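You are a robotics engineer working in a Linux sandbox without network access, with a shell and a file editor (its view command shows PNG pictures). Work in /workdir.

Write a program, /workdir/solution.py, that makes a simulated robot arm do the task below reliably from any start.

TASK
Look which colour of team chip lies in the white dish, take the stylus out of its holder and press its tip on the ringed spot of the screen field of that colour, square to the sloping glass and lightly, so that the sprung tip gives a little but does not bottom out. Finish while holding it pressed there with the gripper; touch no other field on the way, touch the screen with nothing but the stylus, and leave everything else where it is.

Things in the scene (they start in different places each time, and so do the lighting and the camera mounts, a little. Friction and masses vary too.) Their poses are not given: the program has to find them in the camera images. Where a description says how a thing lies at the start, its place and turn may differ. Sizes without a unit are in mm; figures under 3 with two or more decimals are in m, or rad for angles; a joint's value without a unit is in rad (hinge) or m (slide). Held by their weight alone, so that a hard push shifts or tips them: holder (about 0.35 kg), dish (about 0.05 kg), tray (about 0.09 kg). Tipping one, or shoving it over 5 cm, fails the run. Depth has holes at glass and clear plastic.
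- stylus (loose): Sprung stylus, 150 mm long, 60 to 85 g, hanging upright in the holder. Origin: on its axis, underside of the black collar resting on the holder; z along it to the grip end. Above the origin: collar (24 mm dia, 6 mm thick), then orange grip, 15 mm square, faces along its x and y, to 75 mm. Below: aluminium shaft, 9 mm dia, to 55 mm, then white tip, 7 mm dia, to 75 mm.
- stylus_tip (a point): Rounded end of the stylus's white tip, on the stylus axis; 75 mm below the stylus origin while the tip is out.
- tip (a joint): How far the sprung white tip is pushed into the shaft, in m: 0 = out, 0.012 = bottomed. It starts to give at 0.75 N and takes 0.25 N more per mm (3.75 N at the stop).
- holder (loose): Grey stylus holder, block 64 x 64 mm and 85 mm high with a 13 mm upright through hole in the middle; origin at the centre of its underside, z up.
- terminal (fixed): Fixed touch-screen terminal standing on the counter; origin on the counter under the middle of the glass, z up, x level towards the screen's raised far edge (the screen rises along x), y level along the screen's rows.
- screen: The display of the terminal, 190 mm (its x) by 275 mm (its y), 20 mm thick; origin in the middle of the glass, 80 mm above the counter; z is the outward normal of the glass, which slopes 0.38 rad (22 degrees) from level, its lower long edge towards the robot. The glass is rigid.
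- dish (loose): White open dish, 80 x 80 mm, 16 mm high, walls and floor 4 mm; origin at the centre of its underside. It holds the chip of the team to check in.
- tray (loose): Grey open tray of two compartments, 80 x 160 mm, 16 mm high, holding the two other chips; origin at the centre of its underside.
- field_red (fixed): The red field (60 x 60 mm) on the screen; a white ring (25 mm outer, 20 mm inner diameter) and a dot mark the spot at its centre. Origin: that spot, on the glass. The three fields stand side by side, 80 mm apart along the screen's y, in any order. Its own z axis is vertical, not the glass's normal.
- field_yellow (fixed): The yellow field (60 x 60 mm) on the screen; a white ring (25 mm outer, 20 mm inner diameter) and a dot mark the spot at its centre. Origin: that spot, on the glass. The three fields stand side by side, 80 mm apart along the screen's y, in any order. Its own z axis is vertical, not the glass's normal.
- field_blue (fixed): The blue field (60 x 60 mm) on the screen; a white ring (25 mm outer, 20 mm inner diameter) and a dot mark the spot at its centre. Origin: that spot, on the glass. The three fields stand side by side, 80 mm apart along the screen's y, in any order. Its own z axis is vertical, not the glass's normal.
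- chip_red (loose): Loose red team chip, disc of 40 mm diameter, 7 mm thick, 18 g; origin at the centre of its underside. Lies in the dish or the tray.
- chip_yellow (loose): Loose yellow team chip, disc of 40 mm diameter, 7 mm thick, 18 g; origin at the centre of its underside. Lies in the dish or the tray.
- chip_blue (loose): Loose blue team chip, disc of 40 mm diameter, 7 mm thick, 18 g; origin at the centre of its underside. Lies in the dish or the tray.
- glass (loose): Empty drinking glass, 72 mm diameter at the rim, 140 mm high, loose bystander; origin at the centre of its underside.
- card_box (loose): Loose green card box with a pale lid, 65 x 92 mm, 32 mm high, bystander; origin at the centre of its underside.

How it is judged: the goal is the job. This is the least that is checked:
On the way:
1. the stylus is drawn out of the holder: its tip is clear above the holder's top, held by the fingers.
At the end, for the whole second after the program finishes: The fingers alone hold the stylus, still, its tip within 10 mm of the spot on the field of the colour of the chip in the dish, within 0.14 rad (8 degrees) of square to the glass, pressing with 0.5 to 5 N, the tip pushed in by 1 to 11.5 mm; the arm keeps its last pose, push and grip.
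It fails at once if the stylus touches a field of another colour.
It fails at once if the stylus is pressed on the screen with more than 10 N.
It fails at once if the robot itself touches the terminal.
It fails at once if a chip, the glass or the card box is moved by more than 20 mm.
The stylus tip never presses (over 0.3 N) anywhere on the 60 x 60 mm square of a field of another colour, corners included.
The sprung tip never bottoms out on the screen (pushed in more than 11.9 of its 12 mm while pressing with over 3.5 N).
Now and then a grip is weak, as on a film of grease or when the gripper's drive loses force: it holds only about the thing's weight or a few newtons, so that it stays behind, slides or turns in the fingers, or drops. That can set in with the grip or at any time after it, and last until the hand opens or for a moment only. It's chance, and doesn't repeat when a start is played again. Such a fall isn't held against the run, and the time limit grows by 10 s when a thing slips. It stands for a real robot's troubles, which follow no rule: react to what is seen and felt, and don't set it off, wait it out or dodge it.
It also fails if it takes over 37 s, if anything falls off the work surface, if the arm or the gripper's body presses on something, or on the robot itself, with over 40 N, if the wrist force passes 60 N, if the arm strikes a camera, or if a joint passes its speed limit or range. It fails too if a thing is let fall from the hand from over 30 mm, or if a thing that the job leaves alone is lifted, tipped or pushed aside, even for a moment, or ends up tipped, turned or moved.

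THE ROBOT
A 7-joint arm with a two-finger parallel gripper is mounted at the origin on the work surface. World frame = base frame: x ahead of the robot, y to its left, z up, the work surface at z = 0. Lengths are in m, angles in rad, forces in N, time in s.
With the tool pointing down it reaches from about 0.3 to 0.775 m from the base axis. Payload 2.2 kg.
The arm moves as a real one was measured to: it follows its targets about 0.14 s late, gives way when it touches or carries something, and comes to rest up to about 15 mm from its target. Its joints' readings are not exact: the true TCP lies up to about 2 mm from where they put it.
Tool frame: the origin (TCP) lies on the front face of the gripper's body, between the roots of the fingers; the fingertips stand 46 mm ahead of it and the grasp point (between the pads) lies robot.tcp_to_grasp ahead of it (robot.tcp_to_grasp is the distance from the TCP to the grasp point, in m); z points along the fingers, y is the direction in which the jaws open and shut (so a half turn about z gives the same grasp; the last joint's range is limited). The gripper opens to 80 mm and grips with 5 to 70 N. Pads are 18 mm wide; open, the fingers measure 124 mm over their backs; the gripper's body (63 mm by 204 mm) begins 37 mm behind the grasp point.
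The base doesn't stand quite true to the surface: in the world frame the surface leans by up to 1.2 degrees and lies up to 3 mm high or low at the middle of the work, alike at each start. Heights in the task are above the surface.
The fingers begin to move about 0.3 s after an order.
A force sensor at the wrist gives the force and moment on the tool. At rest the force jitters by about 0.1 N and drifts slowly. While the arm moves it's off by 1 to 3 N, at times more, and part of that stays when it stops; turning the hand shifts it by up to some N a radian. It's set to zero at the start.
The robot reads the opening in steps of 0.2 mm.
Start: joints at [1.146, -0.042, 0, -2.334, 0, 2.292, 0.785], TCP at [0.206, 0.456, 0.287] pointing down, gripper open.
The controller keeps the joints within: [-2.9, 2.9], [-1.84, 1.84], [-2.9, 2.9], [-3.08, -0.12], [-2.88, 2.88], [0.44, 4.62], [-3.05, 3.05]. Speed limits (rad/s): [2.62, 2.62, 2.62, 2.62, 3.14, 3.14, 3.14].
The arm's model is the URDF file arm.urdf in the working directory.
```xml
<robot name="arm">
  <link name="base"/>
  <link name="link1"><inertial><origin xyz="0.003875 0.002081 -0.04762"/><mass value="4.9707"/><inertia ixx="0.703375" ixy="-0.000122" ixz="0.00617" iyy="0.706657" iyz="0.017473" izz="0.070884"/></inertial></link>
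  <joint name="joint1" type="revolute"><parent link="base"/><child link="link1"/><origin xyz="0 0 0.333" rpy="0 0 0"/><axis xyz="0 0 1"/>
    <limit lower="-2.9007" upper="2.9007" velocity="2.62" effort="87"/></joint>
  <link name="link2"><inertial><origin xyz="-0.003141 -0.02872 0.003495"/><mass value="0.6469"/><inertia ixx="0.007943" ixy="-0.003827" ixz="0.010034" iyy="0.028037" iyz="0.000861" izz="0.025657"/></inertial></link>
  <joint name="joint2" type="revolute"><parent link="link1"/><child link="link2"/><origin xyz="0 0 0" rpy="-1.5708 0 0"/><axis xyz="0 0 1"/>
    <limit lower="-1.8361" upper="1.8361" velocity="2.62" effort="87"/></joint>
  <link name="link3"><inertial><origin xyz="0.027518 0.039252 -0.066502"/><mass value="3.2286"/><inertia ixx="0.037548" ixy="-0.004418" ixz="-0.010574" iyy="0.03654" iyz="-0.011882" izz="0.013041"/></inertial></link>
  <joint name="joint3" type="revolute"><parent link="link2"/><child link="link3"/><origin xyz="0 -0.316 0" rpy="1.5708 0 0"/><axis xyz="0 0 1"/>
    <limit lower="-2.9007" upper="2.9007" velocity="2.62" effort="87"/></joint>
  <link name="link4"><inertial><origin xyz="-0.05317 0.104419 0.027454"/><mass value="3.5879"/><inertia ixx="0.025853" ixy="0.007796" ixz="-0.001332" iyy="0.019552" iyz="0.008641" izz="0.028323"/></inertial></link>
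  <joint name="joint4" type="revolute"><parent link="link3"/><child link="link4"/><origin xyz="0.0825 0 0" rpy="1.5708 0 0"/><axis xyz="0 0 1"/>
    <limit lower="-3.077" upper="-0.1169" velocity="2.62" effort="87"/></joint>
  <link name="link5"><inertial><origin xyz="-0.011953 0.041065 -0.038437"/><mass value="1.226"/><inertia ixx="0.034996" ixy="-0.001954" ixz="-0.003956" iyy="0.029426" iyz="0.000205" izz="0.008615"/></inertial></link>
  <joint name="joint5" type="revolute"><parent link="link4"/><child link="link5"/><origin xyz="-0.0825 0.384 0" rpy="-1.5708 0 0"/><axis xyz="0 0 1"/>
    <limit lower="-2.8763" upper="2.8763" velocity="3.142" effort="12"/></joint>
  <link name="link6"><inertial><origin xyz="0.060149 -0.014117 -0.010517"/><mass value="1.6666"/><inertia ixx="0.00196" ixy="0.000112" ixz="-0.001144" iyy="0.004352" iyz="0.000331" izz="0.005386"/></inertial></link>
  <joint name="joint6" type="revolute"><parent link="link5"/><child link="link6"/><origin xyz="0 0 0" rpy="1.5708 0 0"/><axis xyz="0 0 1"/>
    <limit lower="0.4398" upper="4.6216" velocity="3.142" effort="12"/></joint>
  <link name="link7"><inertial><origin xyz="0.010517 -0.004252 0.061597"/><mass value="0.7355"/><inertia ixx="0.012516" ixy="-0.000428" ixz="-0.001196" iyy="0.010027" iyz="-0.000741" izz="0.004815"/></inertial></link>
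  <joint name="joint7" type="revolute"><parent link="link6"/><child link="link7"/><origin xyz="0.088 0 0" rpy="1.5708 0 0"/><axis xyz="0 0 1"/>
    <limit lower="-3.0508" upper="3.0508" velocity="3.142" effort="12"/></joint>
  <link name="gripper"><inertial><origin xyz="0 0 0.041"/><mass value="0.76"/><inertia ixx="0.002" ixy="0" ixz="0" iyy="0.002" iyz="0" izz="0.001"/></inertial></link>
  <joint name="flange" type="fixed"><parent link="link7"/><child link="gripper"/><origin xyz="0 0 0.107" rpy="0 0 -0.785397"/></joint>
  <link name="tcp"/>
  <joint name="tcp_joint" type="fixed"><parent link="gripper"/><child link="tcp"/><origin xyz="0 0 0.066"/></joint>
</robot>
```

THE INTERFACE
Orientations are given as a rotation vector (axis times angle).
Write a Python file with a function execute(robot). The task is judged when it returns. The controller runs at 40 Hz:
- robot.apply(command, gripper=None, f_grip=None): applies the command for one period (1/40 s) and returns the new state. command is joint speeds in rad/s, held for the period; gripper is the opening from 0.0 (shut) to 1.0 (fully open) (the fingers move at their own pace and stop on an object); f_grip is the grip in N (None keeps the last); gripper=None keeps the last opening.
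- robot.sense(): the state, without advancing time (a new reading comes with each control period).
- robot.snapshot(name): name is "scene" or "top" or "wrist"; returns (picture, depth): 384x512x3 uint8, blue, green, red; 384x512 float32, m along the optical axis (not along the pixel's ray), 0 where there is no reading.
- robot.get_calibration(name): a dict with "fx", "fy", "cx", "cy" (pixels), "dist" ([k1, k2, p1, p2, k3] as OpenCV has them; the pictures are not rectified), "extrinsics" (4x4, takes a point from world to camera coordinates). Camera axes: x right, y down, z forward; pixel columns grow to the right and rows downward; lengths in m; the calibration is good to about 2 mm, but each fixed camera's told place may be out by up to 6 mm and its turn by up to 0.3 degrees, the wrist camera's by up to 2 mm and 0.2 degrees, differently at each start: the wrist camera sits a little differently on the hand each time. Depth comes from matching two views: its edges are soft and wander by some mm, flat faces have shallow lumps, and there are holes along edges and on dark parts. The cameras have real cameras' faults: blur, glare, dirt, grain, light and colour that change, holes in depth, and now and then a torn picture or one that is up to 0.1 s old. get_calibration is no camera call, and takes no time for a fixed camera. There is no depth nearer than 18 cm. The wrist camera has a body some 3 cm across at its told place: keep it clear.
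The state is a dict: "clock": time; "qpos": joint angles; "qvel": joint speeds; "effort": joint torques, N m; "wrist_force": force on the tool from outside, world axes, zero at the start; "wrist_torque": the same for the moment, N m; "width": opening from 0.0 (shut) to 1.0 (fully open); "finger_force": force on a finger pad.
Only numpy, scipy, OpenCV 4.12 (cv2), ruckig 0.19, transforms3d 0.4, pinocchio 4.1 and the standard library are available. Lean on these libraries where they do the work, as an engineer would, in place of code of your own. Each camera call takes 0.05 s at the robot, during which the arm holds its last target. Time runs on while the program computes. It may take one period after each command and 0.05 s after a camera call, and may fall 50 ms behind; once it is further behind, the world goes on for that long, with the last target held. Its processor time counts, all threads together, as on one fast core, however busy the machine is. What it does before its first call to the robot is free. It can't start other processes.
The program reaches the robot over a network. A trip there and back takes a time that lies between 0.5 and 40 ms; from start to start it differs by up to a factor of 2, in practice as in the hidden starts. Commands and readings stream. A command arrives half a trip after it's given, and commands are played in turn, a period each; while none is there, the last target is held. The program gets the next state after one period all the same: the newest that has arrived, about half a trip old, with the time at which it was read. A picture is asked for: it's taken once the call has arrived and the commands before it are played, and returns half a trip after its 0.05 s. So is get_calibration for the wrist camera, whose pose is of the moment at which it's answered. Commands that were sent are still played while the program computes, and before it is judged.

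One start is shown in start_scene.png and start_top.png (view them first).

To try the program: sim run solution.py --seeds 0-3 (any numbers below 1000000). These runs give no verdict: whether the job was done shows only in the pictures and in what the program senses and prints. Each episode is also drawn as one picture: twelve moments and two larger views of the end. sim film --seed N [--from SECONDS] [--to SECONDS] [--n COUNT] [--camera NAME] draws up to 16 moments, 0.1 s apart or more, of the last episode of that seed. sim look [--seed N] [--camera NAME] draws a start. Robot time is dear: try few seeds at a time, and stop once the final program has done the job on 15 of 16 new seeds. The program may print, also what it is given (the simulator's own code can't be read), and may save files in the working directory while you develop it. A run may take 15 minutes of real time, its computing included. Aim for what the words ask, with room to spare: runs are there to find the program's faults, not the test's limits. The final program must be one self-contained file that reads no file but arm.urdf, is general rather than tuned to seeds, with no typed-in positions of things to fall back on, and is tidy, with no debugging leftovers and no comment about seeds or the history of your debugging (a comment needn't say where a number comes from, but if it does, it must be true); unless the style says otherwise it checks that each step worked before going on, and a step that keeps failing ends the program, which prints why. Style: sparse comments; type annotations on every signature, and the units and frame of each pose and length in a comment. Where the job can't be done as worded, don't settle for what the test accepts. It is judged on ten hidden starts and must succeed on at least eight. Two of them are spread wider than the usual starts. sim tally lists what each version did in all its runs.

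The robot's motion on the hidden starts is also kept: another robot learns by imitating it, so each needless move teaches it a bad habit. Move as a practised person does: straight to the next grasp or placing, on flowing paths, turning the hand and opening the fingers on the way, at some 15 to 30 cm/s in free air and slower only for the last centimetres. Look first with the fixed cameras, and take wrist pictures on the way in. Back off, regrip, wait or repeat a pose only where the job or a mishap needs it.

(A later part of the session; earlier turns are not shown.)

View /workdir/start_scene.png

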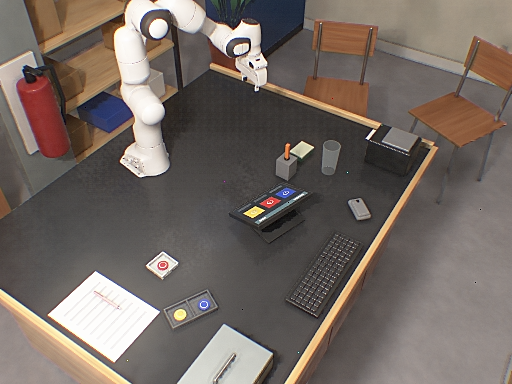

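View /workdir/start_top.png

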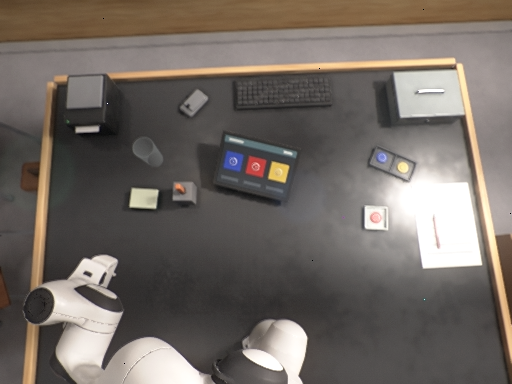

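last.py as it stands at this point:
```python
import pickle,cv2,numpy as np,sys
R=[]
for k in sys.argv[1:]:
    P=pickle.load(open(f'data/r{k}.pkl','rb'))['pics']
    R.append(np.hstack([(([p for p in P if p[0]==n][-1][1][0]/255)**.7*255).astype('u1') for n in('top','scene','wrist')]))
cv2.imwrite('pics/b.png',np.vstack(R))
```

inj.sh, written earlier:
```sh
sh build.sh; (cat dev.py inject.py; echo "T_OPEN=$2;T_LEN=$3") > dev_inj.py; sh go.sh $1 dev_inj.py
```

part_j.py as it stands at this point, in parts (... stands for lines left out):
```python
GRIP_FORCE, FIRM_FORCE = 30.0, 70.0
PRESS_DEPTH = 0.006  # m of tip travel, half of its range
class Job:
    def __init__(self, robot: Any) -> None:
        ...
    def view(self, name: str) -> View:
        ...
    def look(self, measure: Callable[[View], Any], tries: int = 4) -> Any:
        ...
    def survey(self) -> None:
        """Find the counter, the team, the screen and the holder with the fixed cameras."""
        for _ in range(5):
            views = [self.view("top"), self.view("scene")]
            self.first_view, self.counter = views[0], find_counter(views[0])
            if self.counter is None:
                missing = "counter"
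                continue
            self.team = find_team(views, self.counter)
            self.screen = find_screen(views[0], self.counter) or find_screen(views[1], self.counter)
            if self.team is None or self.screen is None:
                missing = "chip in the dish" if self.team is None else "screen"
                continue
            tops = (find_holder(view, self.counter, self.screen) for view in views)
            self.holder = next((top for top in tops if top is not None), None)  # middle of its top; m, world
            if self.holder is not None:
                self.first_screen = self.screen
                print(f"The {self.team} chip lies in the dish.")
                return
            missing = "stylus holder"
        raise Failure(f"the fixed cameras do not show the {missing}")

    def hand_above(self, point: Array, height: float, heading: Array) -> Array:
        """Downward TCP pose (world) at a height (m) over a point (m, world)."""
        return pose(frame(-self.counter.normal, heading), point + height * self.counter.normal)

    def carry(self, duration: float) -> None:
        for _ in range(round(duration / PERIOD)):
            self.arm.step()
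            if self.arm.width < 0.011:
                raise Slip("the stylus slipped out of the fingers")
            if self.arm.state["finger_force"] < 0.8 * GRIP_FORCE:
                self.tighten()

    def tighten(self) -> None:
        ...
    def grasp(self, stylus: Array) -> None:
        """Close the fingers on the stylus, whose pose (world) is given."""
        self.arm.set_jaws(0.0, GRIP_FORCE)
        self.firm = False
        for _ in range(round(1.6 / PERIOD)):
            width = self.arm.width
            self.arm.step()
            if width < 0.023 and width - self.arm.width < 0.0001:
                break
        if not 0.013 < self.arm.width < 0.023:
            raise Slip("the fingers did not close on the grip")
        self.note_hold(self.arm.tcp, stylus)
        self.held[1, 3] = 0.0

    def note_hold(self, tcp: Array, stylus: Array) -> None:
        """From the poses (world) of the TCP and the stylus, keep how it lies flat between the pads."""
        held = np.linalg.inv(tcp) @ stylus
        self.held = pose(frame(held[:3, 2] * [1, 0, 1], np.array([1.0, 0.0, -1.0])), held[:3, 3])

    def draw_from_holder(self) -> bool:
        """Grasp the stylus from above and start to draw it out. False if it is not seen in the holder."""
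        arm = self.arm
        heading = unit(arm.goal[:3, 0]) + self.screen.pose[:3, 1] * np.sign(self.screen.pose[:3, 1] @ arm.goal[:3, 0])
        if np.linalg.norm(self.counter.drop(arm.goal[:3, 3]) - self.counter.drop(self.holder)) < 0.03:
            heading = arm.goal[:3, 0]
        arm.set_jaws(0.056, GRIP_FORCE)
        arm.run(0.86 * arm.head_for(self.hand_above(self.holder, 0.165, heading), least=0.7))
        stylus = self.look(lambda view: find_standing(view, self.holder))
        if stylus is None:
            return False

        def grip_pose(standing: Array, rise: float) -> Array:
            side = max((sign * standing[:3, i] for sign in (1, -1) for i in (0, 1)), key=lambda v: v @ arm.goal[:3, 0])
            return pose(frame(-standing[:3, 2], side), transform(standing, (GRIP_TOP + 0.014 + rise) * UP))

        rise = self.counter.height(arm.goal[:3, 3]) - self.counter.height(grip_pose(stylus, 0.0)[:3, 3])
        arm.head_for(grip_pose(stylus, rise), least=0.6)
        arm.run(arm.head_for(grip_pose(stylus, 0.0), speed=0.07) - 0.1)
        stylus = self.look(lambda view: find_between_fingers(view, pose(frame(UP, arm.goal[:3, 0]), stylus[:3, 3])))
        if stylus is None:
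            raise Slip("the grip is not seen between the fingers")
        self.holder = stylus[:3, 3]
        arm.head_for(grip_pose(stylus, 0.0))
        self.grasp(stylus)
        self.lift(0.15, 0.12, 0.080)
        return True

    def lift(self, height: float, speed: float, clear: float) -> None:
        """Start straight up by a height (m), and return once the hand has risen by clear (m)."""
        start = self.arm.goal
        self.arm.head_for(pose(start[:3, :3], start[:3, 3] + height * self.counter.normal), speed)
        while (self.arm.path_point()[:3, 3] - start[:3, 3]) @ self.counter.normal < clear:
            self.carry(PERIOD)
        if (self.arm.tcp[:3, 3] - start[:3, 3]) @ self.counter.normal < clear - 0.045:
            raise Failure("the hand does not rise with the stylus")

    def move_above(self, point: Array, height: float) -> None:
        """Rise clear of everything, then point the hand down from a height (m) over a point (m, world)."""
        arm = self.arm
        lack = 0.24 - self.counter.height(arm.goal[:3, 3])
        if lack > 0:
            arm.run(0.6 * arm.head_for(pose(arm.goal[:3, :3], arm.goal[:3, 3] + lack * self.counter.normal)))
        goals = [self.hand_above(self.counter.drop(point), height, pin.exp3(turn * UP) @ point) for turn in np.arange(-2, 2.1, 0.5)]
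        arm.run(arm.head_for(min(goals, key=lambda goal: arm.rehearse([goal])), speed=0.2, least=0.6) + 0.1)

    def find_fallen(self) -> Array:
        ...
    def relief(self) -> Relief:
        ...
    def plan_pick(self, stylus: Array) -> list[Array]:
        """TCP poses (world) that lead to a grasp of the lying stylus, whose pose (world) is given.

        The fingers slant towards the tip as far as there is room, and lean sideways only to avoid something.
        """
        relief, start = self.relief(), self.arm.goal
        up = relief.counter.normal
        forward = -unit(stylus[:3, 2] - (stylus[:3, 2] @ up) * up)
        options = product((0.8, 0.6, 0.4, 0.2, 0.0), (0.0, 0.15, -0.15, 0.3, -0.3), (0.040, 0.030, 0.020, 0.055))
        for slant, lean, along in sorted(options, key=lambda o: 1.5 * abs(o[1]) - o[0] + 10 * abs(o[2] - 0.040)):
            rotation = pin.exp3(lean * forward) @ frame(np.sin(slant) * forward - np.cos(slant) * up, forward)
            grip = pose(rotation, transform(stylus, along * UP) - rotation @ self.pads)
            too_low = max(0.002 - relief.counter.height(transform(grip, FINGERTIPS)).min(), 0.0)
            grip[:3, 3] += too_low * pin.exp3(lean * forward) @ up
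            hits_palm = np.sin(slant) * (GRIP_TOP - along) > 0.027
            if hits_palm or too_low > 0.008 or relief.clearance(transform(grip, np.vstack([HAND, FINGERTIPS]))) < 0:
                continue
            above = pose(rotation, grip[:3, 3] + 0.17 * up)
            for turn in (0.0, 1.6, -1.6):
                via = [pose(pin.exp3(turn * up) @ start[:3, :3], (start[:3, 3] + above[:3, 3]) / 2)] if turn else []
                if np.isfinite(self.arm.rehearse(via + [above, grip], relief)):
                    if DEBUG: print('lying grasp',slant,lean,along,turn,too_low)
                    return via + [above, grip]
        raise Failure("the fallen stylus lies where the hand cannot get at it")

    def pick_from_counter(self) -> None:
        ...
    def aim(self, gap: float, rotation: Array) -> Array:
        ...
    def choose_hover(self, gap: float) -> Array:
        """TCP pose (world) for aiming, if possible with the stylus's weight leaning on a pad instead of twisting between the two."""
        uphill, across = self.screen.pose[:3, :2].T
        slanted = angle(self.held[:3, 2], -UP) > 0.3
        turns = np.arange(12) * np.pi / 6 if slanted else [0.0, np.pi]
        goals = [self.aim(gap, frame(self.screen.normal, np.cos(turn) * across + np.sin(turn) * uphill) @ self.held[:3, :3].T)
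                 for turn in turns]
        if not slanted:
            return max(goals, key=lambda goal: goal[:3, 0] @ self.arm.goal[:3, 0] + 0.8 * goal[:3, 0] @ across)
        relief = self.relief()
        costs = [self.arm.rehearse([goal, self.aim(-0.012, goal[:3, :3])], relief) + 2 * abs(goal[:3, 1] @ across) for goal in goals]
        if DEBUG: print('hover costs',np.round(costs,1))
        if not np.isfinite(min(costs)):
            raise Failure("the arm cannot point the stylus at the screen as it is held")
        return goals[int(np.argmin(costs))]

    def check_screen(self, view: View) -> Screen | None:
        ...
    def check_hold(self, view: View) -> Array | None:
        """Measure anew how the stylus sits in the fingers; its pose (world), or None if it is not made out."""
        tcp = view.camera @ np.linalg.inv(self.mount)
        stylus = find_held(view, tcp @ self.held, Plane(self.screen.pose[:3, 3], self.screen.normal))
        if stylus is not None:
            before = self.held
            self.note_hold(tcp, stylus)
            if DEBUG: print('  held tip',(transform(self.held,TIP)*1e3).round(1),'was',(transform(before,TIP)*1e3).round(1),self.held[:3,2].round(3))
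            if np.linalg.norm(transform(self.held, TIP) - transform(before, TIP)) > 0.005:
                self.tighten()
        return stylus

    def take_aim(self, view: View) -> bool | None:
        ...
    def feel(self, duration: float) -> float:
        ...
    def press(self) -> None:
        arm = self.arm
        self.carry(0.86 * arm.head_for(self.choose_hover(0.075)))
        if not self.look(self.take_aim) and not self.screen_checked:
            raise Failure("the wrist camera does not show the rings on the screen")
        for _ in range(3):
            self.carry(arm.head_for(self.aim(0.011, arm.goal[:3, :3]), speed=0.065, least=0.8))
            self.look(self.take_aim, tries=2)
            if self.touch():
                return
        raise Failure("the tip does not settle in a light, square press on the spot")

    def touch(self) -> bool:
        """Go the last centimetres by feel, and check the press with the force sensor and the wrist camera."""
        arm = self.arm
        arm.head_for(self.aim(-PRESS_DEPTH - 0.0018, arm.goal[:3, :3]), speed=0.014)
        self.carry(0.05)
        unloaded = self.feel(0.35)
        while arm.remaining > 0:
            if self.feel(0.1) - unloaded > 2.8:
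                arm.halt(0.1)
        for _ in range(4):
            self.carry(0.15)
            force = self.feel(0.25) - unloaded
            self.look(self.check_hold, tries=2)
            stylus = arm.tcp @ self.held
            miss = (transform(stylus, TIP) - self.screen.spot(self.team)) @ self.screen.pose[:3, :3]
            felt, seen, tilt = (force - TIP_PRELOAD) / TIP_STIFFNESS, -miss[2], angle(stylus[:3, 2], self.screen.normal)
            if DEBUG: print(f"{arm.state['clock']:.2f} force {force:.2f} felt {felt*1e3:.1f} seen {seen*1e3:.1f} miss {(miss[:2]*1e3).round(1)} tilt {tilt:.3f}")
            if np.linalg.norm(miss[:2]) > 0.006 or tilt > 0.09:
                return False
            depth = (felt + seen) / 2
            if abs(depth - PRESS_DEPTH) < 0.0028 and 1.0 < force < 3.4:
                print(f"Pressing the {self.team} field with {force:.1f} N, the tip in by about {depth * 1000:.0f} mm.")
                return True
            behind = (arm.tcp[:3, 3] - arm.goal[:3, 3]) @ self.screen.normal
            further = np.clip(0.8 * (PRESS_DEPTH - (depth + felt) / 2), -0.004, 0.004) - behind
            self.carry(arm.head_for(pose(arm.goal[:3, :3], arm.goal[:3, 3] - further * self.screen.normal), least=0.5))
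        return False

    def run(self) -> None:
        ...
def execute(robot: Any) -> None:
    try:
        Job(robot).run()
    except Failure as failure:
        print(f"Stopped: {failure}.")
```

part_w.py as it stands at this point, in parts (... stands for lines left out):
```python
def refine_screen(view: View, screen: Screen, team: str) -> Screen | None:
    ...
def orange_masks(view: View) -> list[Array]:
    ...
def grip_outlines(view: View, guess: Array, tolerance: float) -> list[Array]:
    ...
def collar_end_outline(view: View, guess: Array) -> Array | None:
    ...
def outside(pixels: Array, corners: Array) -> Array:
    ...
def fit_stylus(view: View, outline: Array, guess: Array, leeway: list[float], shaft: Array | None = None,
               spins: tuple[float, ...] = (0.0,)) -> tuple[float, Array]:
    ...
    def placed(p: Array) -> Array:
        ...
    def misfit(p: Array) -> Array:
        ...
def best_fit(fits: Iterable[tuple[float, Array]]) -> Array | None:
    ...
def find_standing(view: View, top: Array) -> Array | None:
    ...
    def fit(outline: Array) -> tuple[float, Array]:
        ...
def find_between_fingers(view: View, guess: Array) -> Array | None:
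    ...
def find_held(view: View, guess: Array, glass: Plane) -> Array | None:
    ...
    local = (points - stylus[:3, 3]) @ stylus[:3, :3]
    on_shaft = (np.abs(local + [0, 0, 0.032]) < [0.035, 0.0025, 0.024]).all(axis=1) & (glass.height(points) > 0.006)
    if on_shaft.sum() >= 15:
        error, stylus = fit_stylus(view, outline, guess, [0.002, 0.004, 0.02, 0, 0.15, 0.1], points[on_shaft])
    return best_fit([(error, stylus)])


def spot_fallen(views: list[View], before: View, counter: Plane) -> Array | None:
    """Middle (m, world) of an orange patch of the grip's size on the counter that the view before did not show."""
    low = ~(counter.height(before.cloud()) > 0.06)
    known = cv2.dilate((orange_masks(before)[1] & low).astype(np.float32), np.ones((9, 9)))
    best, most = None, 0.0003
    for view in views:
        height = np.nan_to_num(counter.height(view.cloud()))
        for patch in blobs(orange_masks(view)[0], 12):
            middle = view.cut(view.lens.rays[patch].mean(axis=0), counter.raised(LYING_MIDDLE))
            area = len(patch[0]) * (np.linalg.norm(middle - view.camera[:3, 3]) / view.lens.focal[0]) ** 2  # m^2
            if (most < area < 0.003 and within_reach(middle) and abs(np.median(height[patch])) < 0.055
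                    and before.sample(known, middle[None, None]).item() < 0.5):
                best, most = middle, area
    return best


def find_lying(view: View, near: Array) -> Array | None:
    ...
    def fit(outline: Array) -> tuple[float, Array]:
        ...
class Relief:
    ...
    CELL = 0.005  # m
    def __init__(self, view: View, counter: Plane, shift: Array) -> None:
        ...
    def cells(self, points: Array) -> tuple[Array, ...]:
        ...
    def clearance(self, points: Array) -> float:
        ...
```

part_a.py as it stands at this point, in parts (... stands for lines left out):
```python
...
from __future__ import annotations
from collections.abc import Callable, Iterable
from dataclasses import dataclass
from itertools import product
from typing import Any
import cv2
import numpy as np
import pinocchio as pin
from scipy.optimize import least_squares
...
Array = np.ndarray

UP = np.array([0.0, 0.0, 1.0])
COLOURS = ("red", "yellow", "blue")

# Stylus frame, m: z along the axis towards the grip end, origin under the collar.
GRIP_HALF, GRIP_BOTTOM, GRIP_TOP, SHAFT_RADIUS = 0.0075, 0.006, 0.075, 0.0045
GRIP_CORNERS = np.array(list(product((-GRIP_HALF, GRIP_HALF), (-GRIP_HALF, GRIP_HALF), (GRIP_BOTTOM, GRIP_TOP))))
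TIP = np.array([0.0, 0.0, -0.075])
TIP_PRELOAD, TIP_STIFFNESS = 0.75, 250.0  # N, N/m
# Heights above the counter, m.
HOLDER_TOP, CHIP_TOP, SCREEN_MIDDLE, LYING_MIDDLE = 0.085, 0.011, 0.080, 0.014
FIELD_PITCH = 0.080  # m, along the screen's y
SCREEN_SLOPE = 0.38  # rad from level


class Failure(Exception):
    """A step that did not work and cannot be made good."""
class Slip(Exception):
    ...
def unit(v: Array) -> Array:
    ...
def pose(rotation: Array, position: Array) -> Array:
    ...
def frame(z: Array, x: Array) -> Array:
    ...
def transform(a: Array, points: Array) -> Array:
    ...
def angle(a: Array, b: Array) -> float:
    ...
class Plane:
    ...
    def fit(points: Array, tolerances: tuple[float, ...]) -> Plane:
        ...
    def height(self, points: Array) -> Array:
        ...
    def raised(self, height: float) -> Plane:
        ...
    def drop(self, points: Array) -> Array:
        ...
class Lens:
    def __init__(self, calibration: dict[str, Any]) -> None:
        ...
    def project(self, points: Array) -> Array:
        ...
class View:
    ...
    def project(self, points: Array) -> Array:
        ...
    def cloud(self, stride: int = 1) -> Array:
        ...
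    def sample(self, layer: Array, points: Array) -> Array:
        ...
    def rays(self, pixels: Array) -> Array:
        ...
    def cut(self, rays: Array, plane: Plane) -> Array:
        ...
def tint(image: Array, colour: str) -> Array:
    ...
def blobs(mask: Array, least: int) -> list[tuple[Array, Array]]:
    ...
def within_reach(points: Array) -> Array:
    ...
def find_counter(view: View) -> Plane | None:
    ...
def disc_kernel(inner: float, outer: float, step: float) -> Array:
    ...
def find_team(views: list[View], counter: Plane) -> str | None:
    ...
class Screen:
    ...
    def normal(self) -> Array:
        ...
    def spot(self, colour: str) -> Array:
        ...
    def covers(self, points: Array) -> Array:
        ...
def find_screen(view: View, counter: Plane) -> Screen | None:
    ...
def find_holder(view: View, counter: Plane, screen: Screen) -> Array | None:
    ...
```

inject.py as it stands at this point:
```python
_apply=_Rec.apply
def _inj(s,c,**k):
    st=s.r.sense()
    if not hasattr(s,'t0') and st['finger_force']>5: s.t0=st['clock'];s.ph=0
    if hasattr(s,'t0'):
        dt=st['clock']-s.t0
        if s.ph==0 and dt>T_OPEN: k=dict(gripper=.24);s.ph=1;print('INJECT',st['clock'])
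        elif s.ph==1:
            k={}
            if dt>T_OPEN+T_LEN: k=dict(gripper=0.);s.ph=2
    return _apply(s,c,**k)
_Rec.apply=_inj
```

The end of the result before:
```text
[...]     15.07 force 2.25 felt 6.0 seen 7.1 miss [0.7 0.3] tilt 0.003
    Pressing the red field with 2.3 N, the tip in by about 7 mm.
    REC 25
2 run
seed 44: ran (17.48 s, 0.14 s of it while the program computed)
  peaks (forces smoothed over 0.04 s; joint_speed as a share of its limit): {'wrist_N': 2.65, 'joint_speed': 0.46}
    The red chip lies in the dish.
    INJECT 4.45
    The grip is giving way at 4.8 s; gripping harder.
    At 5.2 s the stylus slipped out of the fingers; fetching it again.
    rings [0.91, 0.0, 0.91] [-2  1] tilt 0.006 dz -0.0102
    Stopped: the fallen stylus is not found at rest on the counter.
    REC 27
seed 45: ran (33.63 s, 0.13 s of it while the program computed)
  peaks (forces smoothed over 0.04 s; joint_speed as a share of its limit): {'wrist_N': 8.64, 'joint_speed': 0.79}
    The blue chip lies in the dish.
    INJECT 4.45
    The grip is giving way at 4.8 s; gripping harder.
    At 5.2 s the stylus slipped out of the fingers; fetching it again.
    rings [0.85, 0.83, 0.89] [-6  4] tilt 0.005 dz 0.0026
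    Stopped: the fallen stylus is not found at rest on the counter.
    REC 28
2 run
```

```bash
cd /workdir; python3 last.py 27 28; ls -t pics | head -6; cp $(ls -t pics/film*_41.png | head -1) pics/a.png; cp $(ls -t pics/film*_45.png | head -1) pics/c.png
```

View /workdir/pics/a.png

View /workdir/pics/b.png

```text
b.png
film_51_45.png
film_51_44.png
film_49_42.png
film_49_41.png
a.png
```

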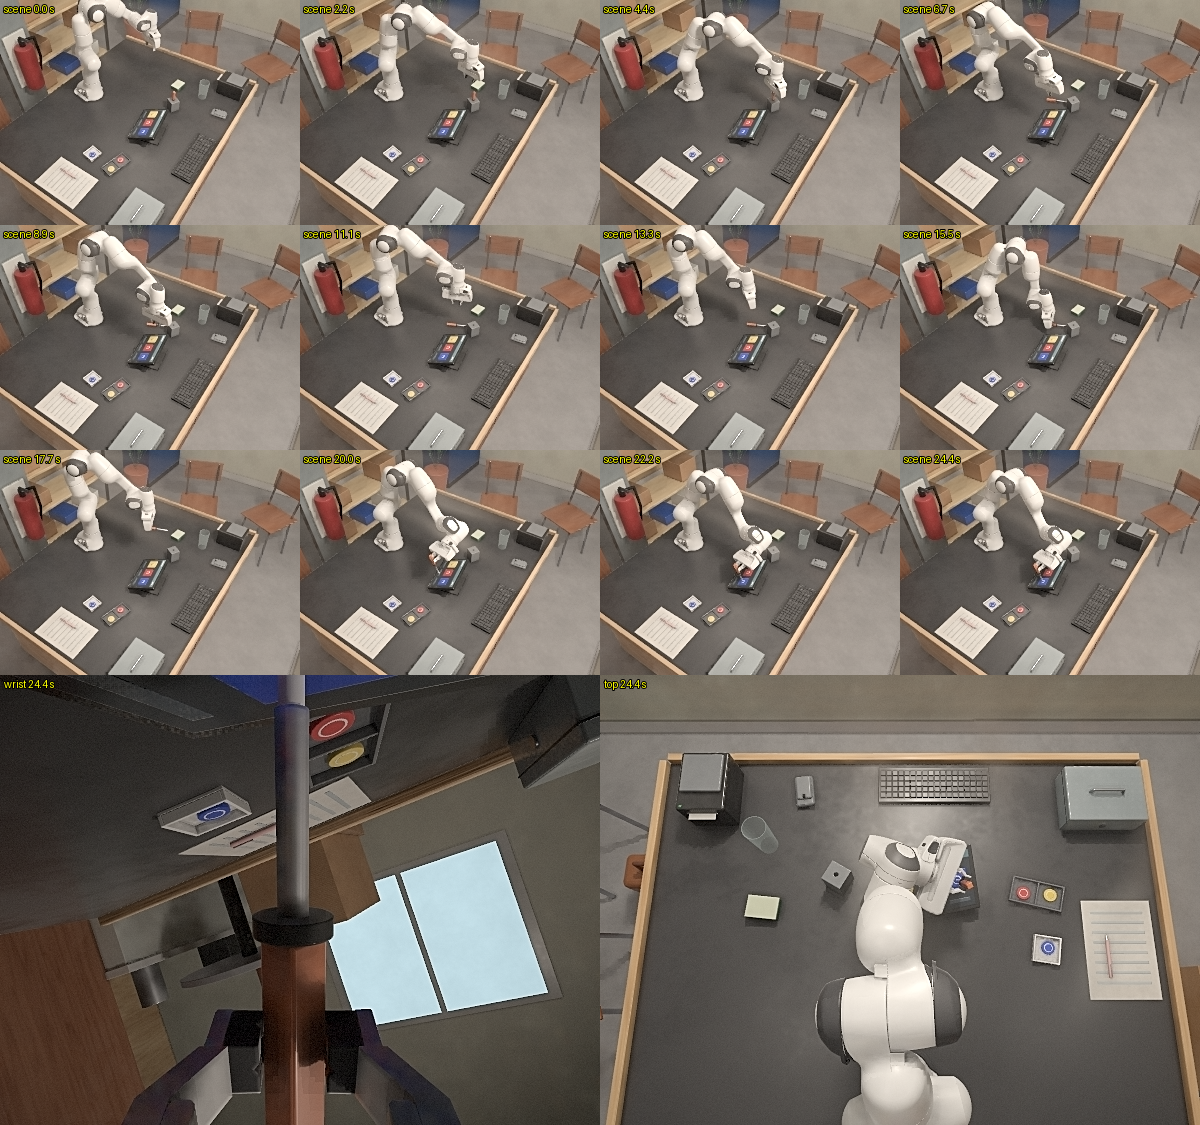

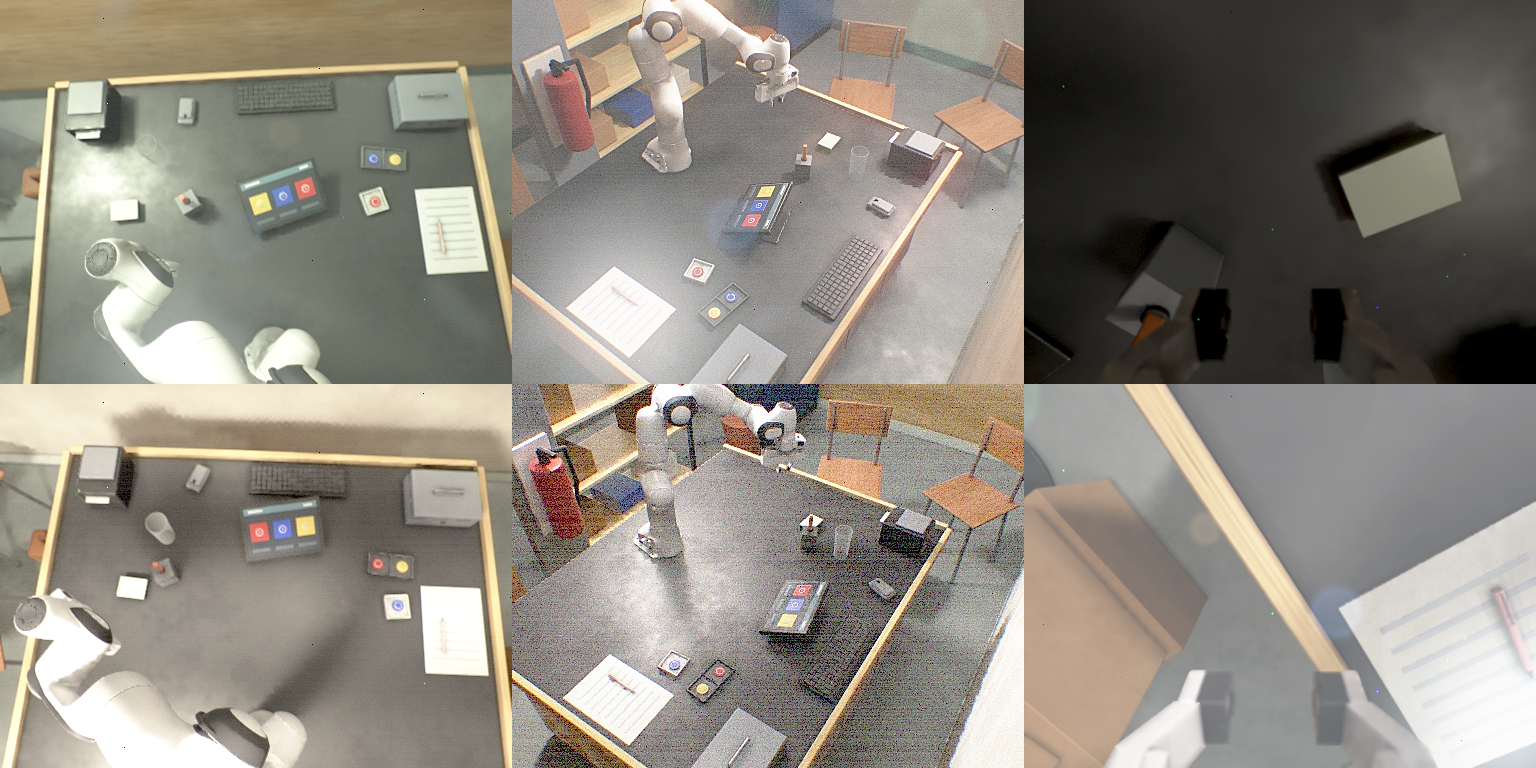

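```bash
cd /workdir; cat > part_j.py <<'E'


GRIP_FORCE, FIRM_FORCE = 30.0, 70.0  # N
PRESS_DEPTH = 0.006  # m of tip travel, half of its range
PALM_GAP = 0.014  # m between the grip's end and the gripper's body


class Job:
    def __init__(self, robot: Any) -> None:
        self.robot, self.arm = robot, Arm(robot)
        calibrations = {name: robot.get_calibration(name) for name in ("wrist", "top", "scene")}
        self.lenses = {name: Lens(told) for name, told in calibrations.items()}
        self.cameras = {name: np.linalg.inv(told["extrinsics"]) for name, told in calibrations.items()}  # poses, world
        self.home = self.arm.tcp  # TCP pose at the start, world
        self.mount = np.linalg.inv(self.home) @ self.cameras["wrist"]  # wrist camera pose, tool frame
        self.held = np.eye(4)  # stylus pose, tool frame
        self.screen_checked = self.firm = False
        self.survey()

    def view(self, name: str) -> View:
        if name != "wrist":
            return View(*self.robot.snapshot(name), self.lenses[name], self.cameras[name])
        image, depth, tcp = self.arm.wrist_snapshot()
        return View(image, depth, self.lenses[name], tcp @ self.mount)

    def look(self, measure: Callable[[View], Any], tries: int = 4) -> Any:
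        """The first result of a measurement on wrist pictures that is not None."""
        for _ in range(tries):
            result = measure(self.view("wrist"))
            if result is not None:
                return result
            self.arm.run(0.1)
        return None

    def survey(self) -> None:
        """Find the counter, the team, the screen and the holder with the fixed cameras."""
        for _ in range(5):
            views = [self.view("top"), self.view("scene")]
            self.first_view, self.counter = views[0], find_counter(views[0])
            if self.counter is None:
                missing = "counter"
                continue
            self.team = find_team(views, self.counter)
            self.screen = self.first_screen = find_screen(views[0], self.counter) or find_screen(views[1], self.counter)
            if self.team is None or self.screen is None:
                missing = "chip in the dish" if self.team is None else "screen"
                continue
            tops = (find_holder(view, self.counter, self.screen) for view in views)
            self.holder = next((top for top in tops if top is not None), None)  # middle of its top; m, world
            if self.holder is not None:
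                print(f"The {self.team} chip lies in the dish.")
                return
            missing = "stylus holder"
        raise Failure(f"the fixed cameras do not show the {missing}")

    def raised(self, tcp: Array, height: float) -> Array:
        """A TCP pose (world) moved up by a height (m)."""
        return pose(tcp[:3, :3], tcp[:3, 3] + height * self.counter.normal)

    def hand_above(self, point: Array, height: float, heading: Array) -> Array:
        """Downward TCP pose (world) at a height (m) over a point (m, world)."""
        return self.raised(pose(frame(-self.counter.normal, heading), point), height)

    def descend(self, duration: float) -> bool:
        """Follow the path for a time; stop and return False if the hand lands on something."""
        unloaded = self.arm.state["wrist_force"][2]
        for _ in range(round(duration / PERIOD)):
            self.arm.step()
            if self.arm.state["wrist_force"][2] - unloaded > 10.0:
                self.arm.halt(PERIOD)
                self.arm.head_for(self.raised(self.arm.tcp, 0.002), least=0.3)
                return False
        return True

    def carry(self, duration: float) -> None:
        """Follow the path for a time while watching the grip."""
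        for _ in range(round(duration / PERIOD)):
            self.arm.step()
            if self.arm.width < 0.011:
                raise Slip("the stylus slipped out of the fingers")
            if self.arm.state["finger_force"] < 0.8 * GRIP_FORCE:
                self.tighten()

    def tighten(self) -> None:
        if not self.firm:
            print(f"At {self.arm.state['clock']:.1f} s the grip gives way; gripping harder.")
            self.arm.set_jaws(0.0, FIRM_FORCE)
            self.firm = True

    def grasp(self, stylus: Array) -> None:
        """Close the fingers on the stylus, whose pose (world) is given."""
        self.arm.set_jaws(0.0, GRIP_FORCE)
        self.firm = False
        for _ in range(round(1.6 / PERIOD)):
            width = self.arm.width
            self.arm.step()
            if width < 0.023 and width - self.arm.width < 0.0001:
                break
        if not 0.013 < self.arm.width < 0.023:
            raise Slip("the fingers did not close on the grip")
        self.note_hold(self.arm.tcp, stylus)
        self.held[1, 3] = 0.0

    def note_hold(self, tcp: Array, stylus: Array) -> None:
        """From the poses (world) of the TCP and the stylus, keep how it lies flat between the pads."""
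        held = np.linalg.inv(tcp) @ stylus
        self.held = pose(frame(held[:3, 2] * [1, 0, 1], np.array([1.0, 0.0, -1.0])), held[:3, 3])

    def lift(self, height: float, clear: float) -> None:
        """Start straight up by a height (m), and return once the path has risen by clear (m)."""
        start = Plane(self.arm.goal[:3, 3], self.counter.normal)
        self.arm.head_for(self.raised(self.arm.goal, height), speed=0.12)
        while start.height(self.arm.path_point()[:3, 3]) < clear:
            self.carry(PERIOD)
        if start.height(self.arm.tcp[:3, 3]) < clear - 0.05:
            raise Failure("the hand does not rise with the stylus")

    def grip_pose(self, standing: Array) -> Array:
        """TCP pose (world) for the stylus that hangs at a pose (world), on the two faces that need the least turn."""
        faces = (sign * standing[:3, axis] for sign in (1, -1) for axis in (0, 1))
        heading = max(faces, key=lambda face: face @ self.arm.goal[:3, 0])
        return pose(frame(-standing[:3, 2], heading), transform(standing, (GRIP_TOP + PALM_GAP) * UP))

    def draw_from_holder(self, heading: Array) -> bool:
        """Grasp the stylus from above and start to draw it out. False if it is not seen in the holder."""
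        arm = self.arm
        arm.set_jaws(0.056, GRIP_FORCE)
        arm.run(0.86 * arm.head_for(self.hand_above(self.holder, 0.165, heading), least=0.9))
        stylus = self.look(lambda view: find_standing(view, self.holder))
        if stylus is None:
            return False
        grip = self.grip_pose(stylus)
        arm.head_for(self.raised(grip, (arm.goal[:3, 3] - grip[:3, 3]) @ self.counter.normal), least=0.6)
        if not self.descend(arm.head_for(grip, speed=0.07) - 0.1):
            raise Slip("the hand met something above the grip")
        expected = pose(frame(UP, grip[:3, 0]), stylus[:3, 3])
        stylus = self.look(lambda view: find_between_fingers(view, expected))
        if stylus is None:
            raise Slip("the grip is not seen between the fingers")
        self.holder = stylus[:3, 3]
        arm.head_for(self.grip_pose(stylus))
        self.grasp(stylus)
        self.lift(0.15, 0.08)
        return True

    def move_above(self, point: Array, height: float) -> None:
        """Rise clear of everything, then point the hand down from a height (m) over a point (m, world)."""
        arm, foot = self.arm, self.counter.drop(point)
        lack = 0.24 - self.counter.height(arm.goal[:3, 3])
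        if lack > 0:
            arm.run(0.6 * arm.head_for(self.raised(arm.goal, lack)))
        goals = [self.hand_above(foot, height, pin.exp3(turn * UP) @ foot) for turn in np.arange(-2, 2.1, 0.5)]
        arm.run(arm.head_for(min(goals, key=lambda goal: arm.rehearse([goal])), speed=0.2, least=0.6) + 0.1)

    def find_at_rest(self, near: Array) -> Array | None:
        """Pose (world) of the stylus lying near a point (m, world), once it has stopped rolling."""
        earlier = self.look(lambda view: find_lying(view, near))
        for _ in range(10):
            if earlier is None:
                break
            self.arm.run(0.15)
            stylus = self.look(lambda view: find_lying(view, transform(earlier, 0.04 * UP)))
            if stylus is not None and np.abs(transform(stylus, GRIP_ENDS) - transform(earlier, GRIP_ENDS)).max() < 0.002:
                return stylus
            earlier = stylus
        return None

    def find_fallen(self, lost_at: Array) -> Array | None:
        """Pose (world) of the stylus on the counter, around the point (m, world) where the hand lost it."""
        self.arm.set_jaws(PICK_OPENING, GRIP_FORCE)
        self.move_above(self.screen.spot(self.team), 0.30)
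        self.look(self.check_screen)
        for lookout in (None, self.home[:3, 3]):
            if lookout is not None:
                self.move_above(lookout, 0.30)
            near = spot_fallen([self.view(name) for name in self.lenses], self.first_view, self.counter, lost_at)
            if near is not None:
                self.move_above(near, 0.25)
                stylus = self.find_at_rest(near)
                if stylus is not None:
                    return stylus
        return None

    def relief(self) -> Relief:
        return Relief(self.first_view, self.counter, self.screen.pose[:3, 3] - self.first_screen.pose[:3, 3])

    def plan_pick(self, stylus: Array) -> list[Array]:
        """TCP poses (world) that lead to a grasp of the stylus lying at a pose (world).

        The fingers slant towards the tip as far as there is room, and lean sideways only to avoid something.
        """
        relief, start, up = self.relief(), self.arm.goal, self.counter.normal
        forward = -frame(up, stylus[:3, 2])[:, 0]
        options = product((0.8, 0.6, 0.4, 0.2, 0.0), (0.0, 0.15, -0.15, 0.3, -0.3), (0.040, 0.030, 0.020, 0.055))
        for slant, lean, along in sorted(options, key=lambda o: 1.5 * abs(o[1]) - o[0] + 10 * abs(o[2] - 0.040)):
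            leaning_up = pin.exp3(lean * forward) @ up
            rotation = frame(np.sin(slant) * forward - np.cos(slant) * leaning_up, forward)
            grip = pose(rotation, transform(stylus, along * UP) - self.robot.tcp_to_grasp * rotation[:, 2])
            too_low = max(0.002 - relief.counter.height(transform(grip, FINGERTIPS)).min(), 0.0)
            grip[:3, 3] += too_low * leaning_up
            hits_palm = np.sin(slant) * (GRIP_TOP - along) > 0.027
            if hits_palm or too_low > 0.008 or relief.clearance(transform(grip, np.vstack([HAND, FINGERTIPS]))) < 0:
                continue
            above = self.raised(grip, 0.17)
            for turn in (0.0, 1.6, -1.6):
                via = [pose(pin.exp3(turn * up) @ start[:3, :3], (start[:3, 3] + above[:3, 3]) / 2)] if turn else []
                if np.isfinite(self.arm.rehearse([*via, above, grip], relief)):
                    if DEBUG: print('lying grasp',slant,lean,along,turn,too_low)
                    return [*via, above, grip]
        raise Failure("the fallen stylus lies where the hand cannot get at it")

    def pick_from_counter(self, stylus: Array) -> None:
        """Grasp the stylus that lies at a pose (world) and start to lift it."""
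        arm = self.arm
        *way, grip = self.plan_pick(stylus)
        for goal in way:
            arm.run(0.8 * arm.head_for(goal))
        arm.run(arm.remaining - 0.3)
        if not self.descend(0.8 * arm.head_for(self.raised(grip, 0.03), speed=0.12)):
            raise Failure("something is in the way above the fallen stylus")
        self.descend(arm.head_for(grip, least=1.1) - 0.1)
        self.grasp(stylus)
        self.lift(0.22, 0.19)

    def fetch_again(self) -> None:
        """After a slip, take the stylus from wherever it has ended up."""
        lost_at = self.counter.drop(self.arm.tcp[:3, 3])
        self.arm.halt(0.3)
        upright = angle(self.arm.goal[:3, 2], -UP) < 0.4
        if upright and np.linalg.norm(lost_at - self.counter.drop(self.holder)) < 0.06:
            if self.draw_from_holder(self.arm.goal[:3, 0]):
                return
        stylus = self.find_fallen(lost_at)
        if stylus is not None:
            self.pick_from_counter(stylus)
        elif not self.draw_from_holder(self.arm.goal[:3, 0]):
            raise Failure("the stylus is found neither on the counter nor in the holder")

    def fetch(self) -> None:
        across = self.screen.pose[:3, 1]
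        heading = self.home[:3, 0] + across * np.sign(across @ self.home[:3, 0])
        if not (self.draw_from_holder(heading) or self.draw_from_holder(np.cross(heading, UP))):
            raise Failure("the wrist camera does not show the stylus in the holder")

    def aim(self, gap: float, rotation: Array) -> Array:
        """TCP pose (world) near a rotation with the stylus square to the glass, its free tip a gap (m) over the spot."""
        normal = self.screen.normal
        stylus = frame(normal, rotation @ self.held[:3, 0])
        return pose(stylus, self.screen.spot(self.team) + gap * normal - stylus @ TIP) @ np.linalg.inv(self.held)

    def choose_hover(self, gap: float) -> Array:
        """An aiming TCP pose (world) at a gap (m). With the jaws along the slope, the tilted stylus leans on a pad."""
        uphill, across = self.screen.pose[:3, :2].T
        goals = [self.aim(gap, frame(self.screen.normal, np.cos(turn) * across + np.sin(turn) * uphill) @ self.held[:3, :3].T)
                 for turn in np.arange(12) * np.pi / 6]
        if angle(self.held[:3, 2], -UP) < 0.3:
            return max(goals[::6], key=lambda goal: goal[:3, 0] @ (self.arm.goal[:3, 0] + 0.8 * across))
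        relief = self.relief()
        costs = [self.arm.rehearse([goal, self.aim(-2 * PRESS_DEPTH, goal[:3, :3])], relief) + 2 * abs(goal[:3, 1] @ across)
                 for goal in goals]
        if not np.isfinite(min(costs)):
            raise Failure("the arm cannot point the stylus at the screen as it is held")
        return goals[int(np.argmin(costs))]

    def check_screen(self, view: View) -> Screen | None:
        screen = refine_screen(view, self.screen, self.team)
        if screen is not None:
            self.screen, self.screen_checked = screen, True
        return screen

    def check_hold(self, view: View) -> Array | None:
        """Measure anew how the stylus sits in the fingers; its pose (world), or None if it is not made out."""
        tcp, tip = view.camera @ np.linalg.inv(self.mount), transform(self.held, TIP)
        stylus = find_held(view, tcp @ self.held, Plane(self.screen.pose[:3, 3], self.screen.normal))
        if stylus is not None:
            self.note_hold(tcp, stylus)
            if DEBUG: print('  held tip',(transform(self.held,TIP)*1e3).round(1),'was',(tip*1e3).round(1),self.held[:3,2].round(3))
            if np.linalg.norm(transform(self.held, TIP) - tip) > 0.004:
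                self.tighten()
        return stylus

    def take_aim(self, view: View) -> Array | None:
        """Measure the screen and the hold; the stylus pose (world) if both are known by now."""
        self.check_screen(view)
        stylus = self.check_hold(view)
        return stylus if self.screen_checked else None

    def feel(self, duration: float) -> float:
        """Mean wrist force out of the glass over the coming time."""
        readings = []
        for _ in range(round(duration / PERIOD)):
            self.carry(PERIOD)
            readings.append(self.arm.state["wrist_force"] @ self.screen.normal)
        return float(np.mean(readings))

    def press(self) -> None:
        arm = self.arm
        self.carry(0.86 * arm.head_for(self.choose_hover(0.075)))
        self.look(self.take_aim)
        if not self.screen_checked:
            self.carry(arm.head_for(self.aim(0.04, arm.goal[:3, :3]), speed=0.065))
            self.look(self.take_aim)
        if not self.screen_checked:
            raise Failure("the wrist camera does not show the rings on the screen")
        for _ in range(3):
            self.carry(arm.head_for(self.aim(0.011, arm.goal[:3, :3]), speed=0.065, least=0.8))
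            self.look(self.take_aim, tries=2)
            if self.touch():
                return
        raise Failure("the tip does not settle in a light, square press on the spot")

    def touch(self) -> bool:
        """Go the last centimetres by feel, and check the press with the force sensor and the wrist camera."""
        arm, normal, give = self.arm, self.screen.normal, 0.0018  # give: m that the arm yields to the tip's spring
        arm.head_for(self.aim(-PRESS_DEPTH - give, arm.goal[:3, :3]), speed=0.014)
        self.carry(0.05)
        unloaded = self.feel(0.35)
        while arm.remaining > 0:
            if self.feel(0.1) - unloaded > 2.7:
                arm.halt(0.1)
        for correction in range(4):
            self.carry(0.15)
            force = self.feel(0.25) - unloaded
            self.look(self.check_hold, tries=2)
            stylus = arm.tcp @ self.held
            miss = (transform(stylus, TIP) - self.screen.spot(self.team)) @ self.screen.pose[:3, :3]  # m, screen frame
            felt, seen = (force - TIP_PRELOAD) / TIP_STIFFNESS, -miss[2]  # m of tip travel
            if DEBUG: print(f"{arm.state['clock']:.2f} force {force:.2f} felt {felt*1e3:.1f} seen {seen*1e3:.1f} miss {(miss[:2]*1e3).round(1)} tilt {angle(stylus[:3, 2], normal):.3f}")
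            if np.linalg.norm(miss[:2]) > 0.006 or angle(stylus[:3, 2], normal) > 0.09:
                return False
            depth = (felt + seen) / 2
            least = 0.002 if self.firm and correction > 0 else 0.0032  # a weak grip only slides if pushed further
            if least < depth < 0.0088 and 1.05 < force < 3.3:
                print(f"Pressing the {self.team} field with {force:.1f} N, the tip in by about {depth * 1000:.0f} mm.")
                return True
            behind = (arm.tcp[:3, 3] - arm.goal[:3, 3]) @ normal
            further = np.clip(0.8 * (PRESS_DEPTH - (depth + felt) / 2), -0.004, 0.004) - behind
            self.carry(arm.head_for(pose(arm.goal[:3, :3], arm.goal[:3, 3] - further * normal), least=0.5))
        return False

    def run(self) -> None:
        for fetch in (self.fetch, self.fetch_again, self.fetch_again, self.fetch_again):
            try:
                fetch()
                self.press()
                return
            except Slip as slip:
                print(f"At {self.arm.state['clock']:.1f} s {slip}.")
        raise Failure("the stylus could not be got into a lasting grip")


def execute(robot: Any) -> None:
    try:
        Job(robot).run()
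    except Failure as failure:
        print(f"Stopped: {failure}.")
E
python3 - <<'E'
w=open('part_w.py').read()
w=w.replace('''before: View, counter: Plane) -> Array | None:
    """Middle (m, world) of an orange patch of the grip's size on the counter that the view before did not show."""''','''before: View, counter: Plane, around: Array) -> Array | None:
    """Middle (m, world) of a grip-sized orange patch on the counter, around a point (m, world), that was not there before."""''')
w=w.replace("""            if (most < area < 0.003 and within_reach(middle) and abs(np.median(height[patch])) < 0.055
                    and before""","""            if (most < area < 0.003 and within_reach(middle) and np.linalg.norm(middle - around) < 0.35
                    and abs(np.median(height[patch])) < 0.055 and before""")
open('part_w.py','w').write(w)
a=open('part_a.py').read()
a=a.replace("TIP = np.array","GRIP_ENDS = np.outer([GRIP_BOTTOM, GRIP_TOP], UP)\nTIP = np.array").replace(", SCREEN_MIDDLE, LYING"," ,SCREEN_MIDDLE, LYING".replace(" ,",", "))
open('part_a.py','w').write(a)
s=open('inject.py').read()
s=s.replace("""            k={}
            if dt>T_OPEN+T_LEN: k=dict(gripper=0.);s.ph=2""","""            if k.get('gripper',0)>.1: s.ph=2
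            else:
                k={}
                if dt>T_OPEN+T_LEN: k=dict(gripper=0.);s.ph=2""")
open('inject.py','w').write(s)
E
sh inj.sh 44-45 0.6 0.3 | grep -v -e 'fit \[' -e rings; sh inj.sh 46-47 0.8 0.3 | grep -v -e 'fit \[' -e rings
```

```text
seed 44: ran (15.16 s, 0.2 s of it while the program computed)
  peaks (forces smoothed over 0.04 s; joint_speed as a share of its limit): {'wrist_N': 2.29, 'joint_speed': 0.46}
    The red chip lies in the dish.
    INJECT 4.5083
    At 4.8 s the grip gives way; gripping harder.
    At 5.3 s the stylus slipped out of the fingers.
      held tip [  0.3  -0.8 165.6] was [ -0.8   0.  165.9] [-0.012  0.    -1.   ]
      held tip [  0.6  -0.7 166.2] was [  0.3  -0.8 165.6] [-0.017  0.    -1.   ]
      held tip [  0.6  -0.7 166.5] was [  0.6  -0.7 166.2] [-0.02 -0.   -1.  ]
    13.86 force 1.63 felt 3.5 seen 6.4 miss [0.7 0.3] tilt 0.005
    Pressing the red field with 1.6 N, the tip in by about 5 mm.
    REC 29
seed 45: ran (15.42 s, 0.22 s of it while the program computed)
  peaks (forces smoothed over 0.04 s; joint_speed as a share of its limit): {'wrist_N': 2.12, 'joint_speed': 0.29}
    The blue chip lies in the dish.
    INJECT 4.5083
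    At 4.8 s the grip gives way; gripping harder.
    At 5.3 s the stylus slipped out of the fingers.
      held tip [  2.2  -0.6 165.2] was [  0.2   0.  166.1] [-0.015 -0.    -1.   ]
      held tip [  2.2  -0.7 164.9] was [  2.2  -0.6 165.2] [-0.014  0.    -1.   ]
      held tip [  1.5  -0.6 164.6] was [  2.2  -0.7 164.9] [-0.007  0.    -1.   ]
    14.11 force 2.29 felt 6.2 seen 5.4 miss [ 0.5 -1.2] tilt 0.008
    Pressing the blue field with 2.3 N, the tip in by about 6 mm.
    REC 30
2 run
seed 46: ran (22.62 s, 0.35 s of it while the program computed)
  peaks (forces smoothed over 0.04 s; joint_speed as a share of its limit): {'wrist_N': 1.99, 'joint_speed': 0.66}
    The blue chip lies in the dish.
    INJECT 4.9333
    At 5.3 s the grip gives way; gripping harder.
    At 5.7 s the stylus slipped out of the fingers.
    lying grasp 0.4 0.0 0.04 0.0 0.0
    21.30 force 2.71 felt 7.9 seen 5.9 miss [0.6 0.2] tilt 0.002
    Pressing the blue field with 2.7 N, the tip in by about 7 mm.
    REC 31
seed 47: ran (27.51 s, 0.33 s of it while the program computed)
  peaks (forces smoothed over 0.04 s; joint_speed as a share of its limit): {'wrist_N': 3.59, 'joint_speed': 0.71}
    The blue chip lies in the dish.
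    INJECT 4.9333
    At 5.3 s the grip gives way; gripping harder.
    At 6.3 s the stylus slipped out of the fingers.
    lying grasp 0.8 0.0 0.04 0.0 0.0
      held tip [ 80.7  -0.4 120.9] was [ 80.2   0.  120.4] [-0.708 -0.    -0.706]
      held tip [ 80.8  -0.4 121. ] was [ 80.7  -0.4 120.9] [-0.708  0.    -0.706]
      held tip [ 80.8  -0.5 121. ] was [ 80.8  -0.4 121. ] [-0.708  0.    -0.706]
    26.16 force 1.69 felt 3.7 seen 5.2 miss [-0.3  0.5] tilt 0.001
    Pressing the blue field with 1.7 N, the tip in by about 4 mm.
    REC 32
2 run
```

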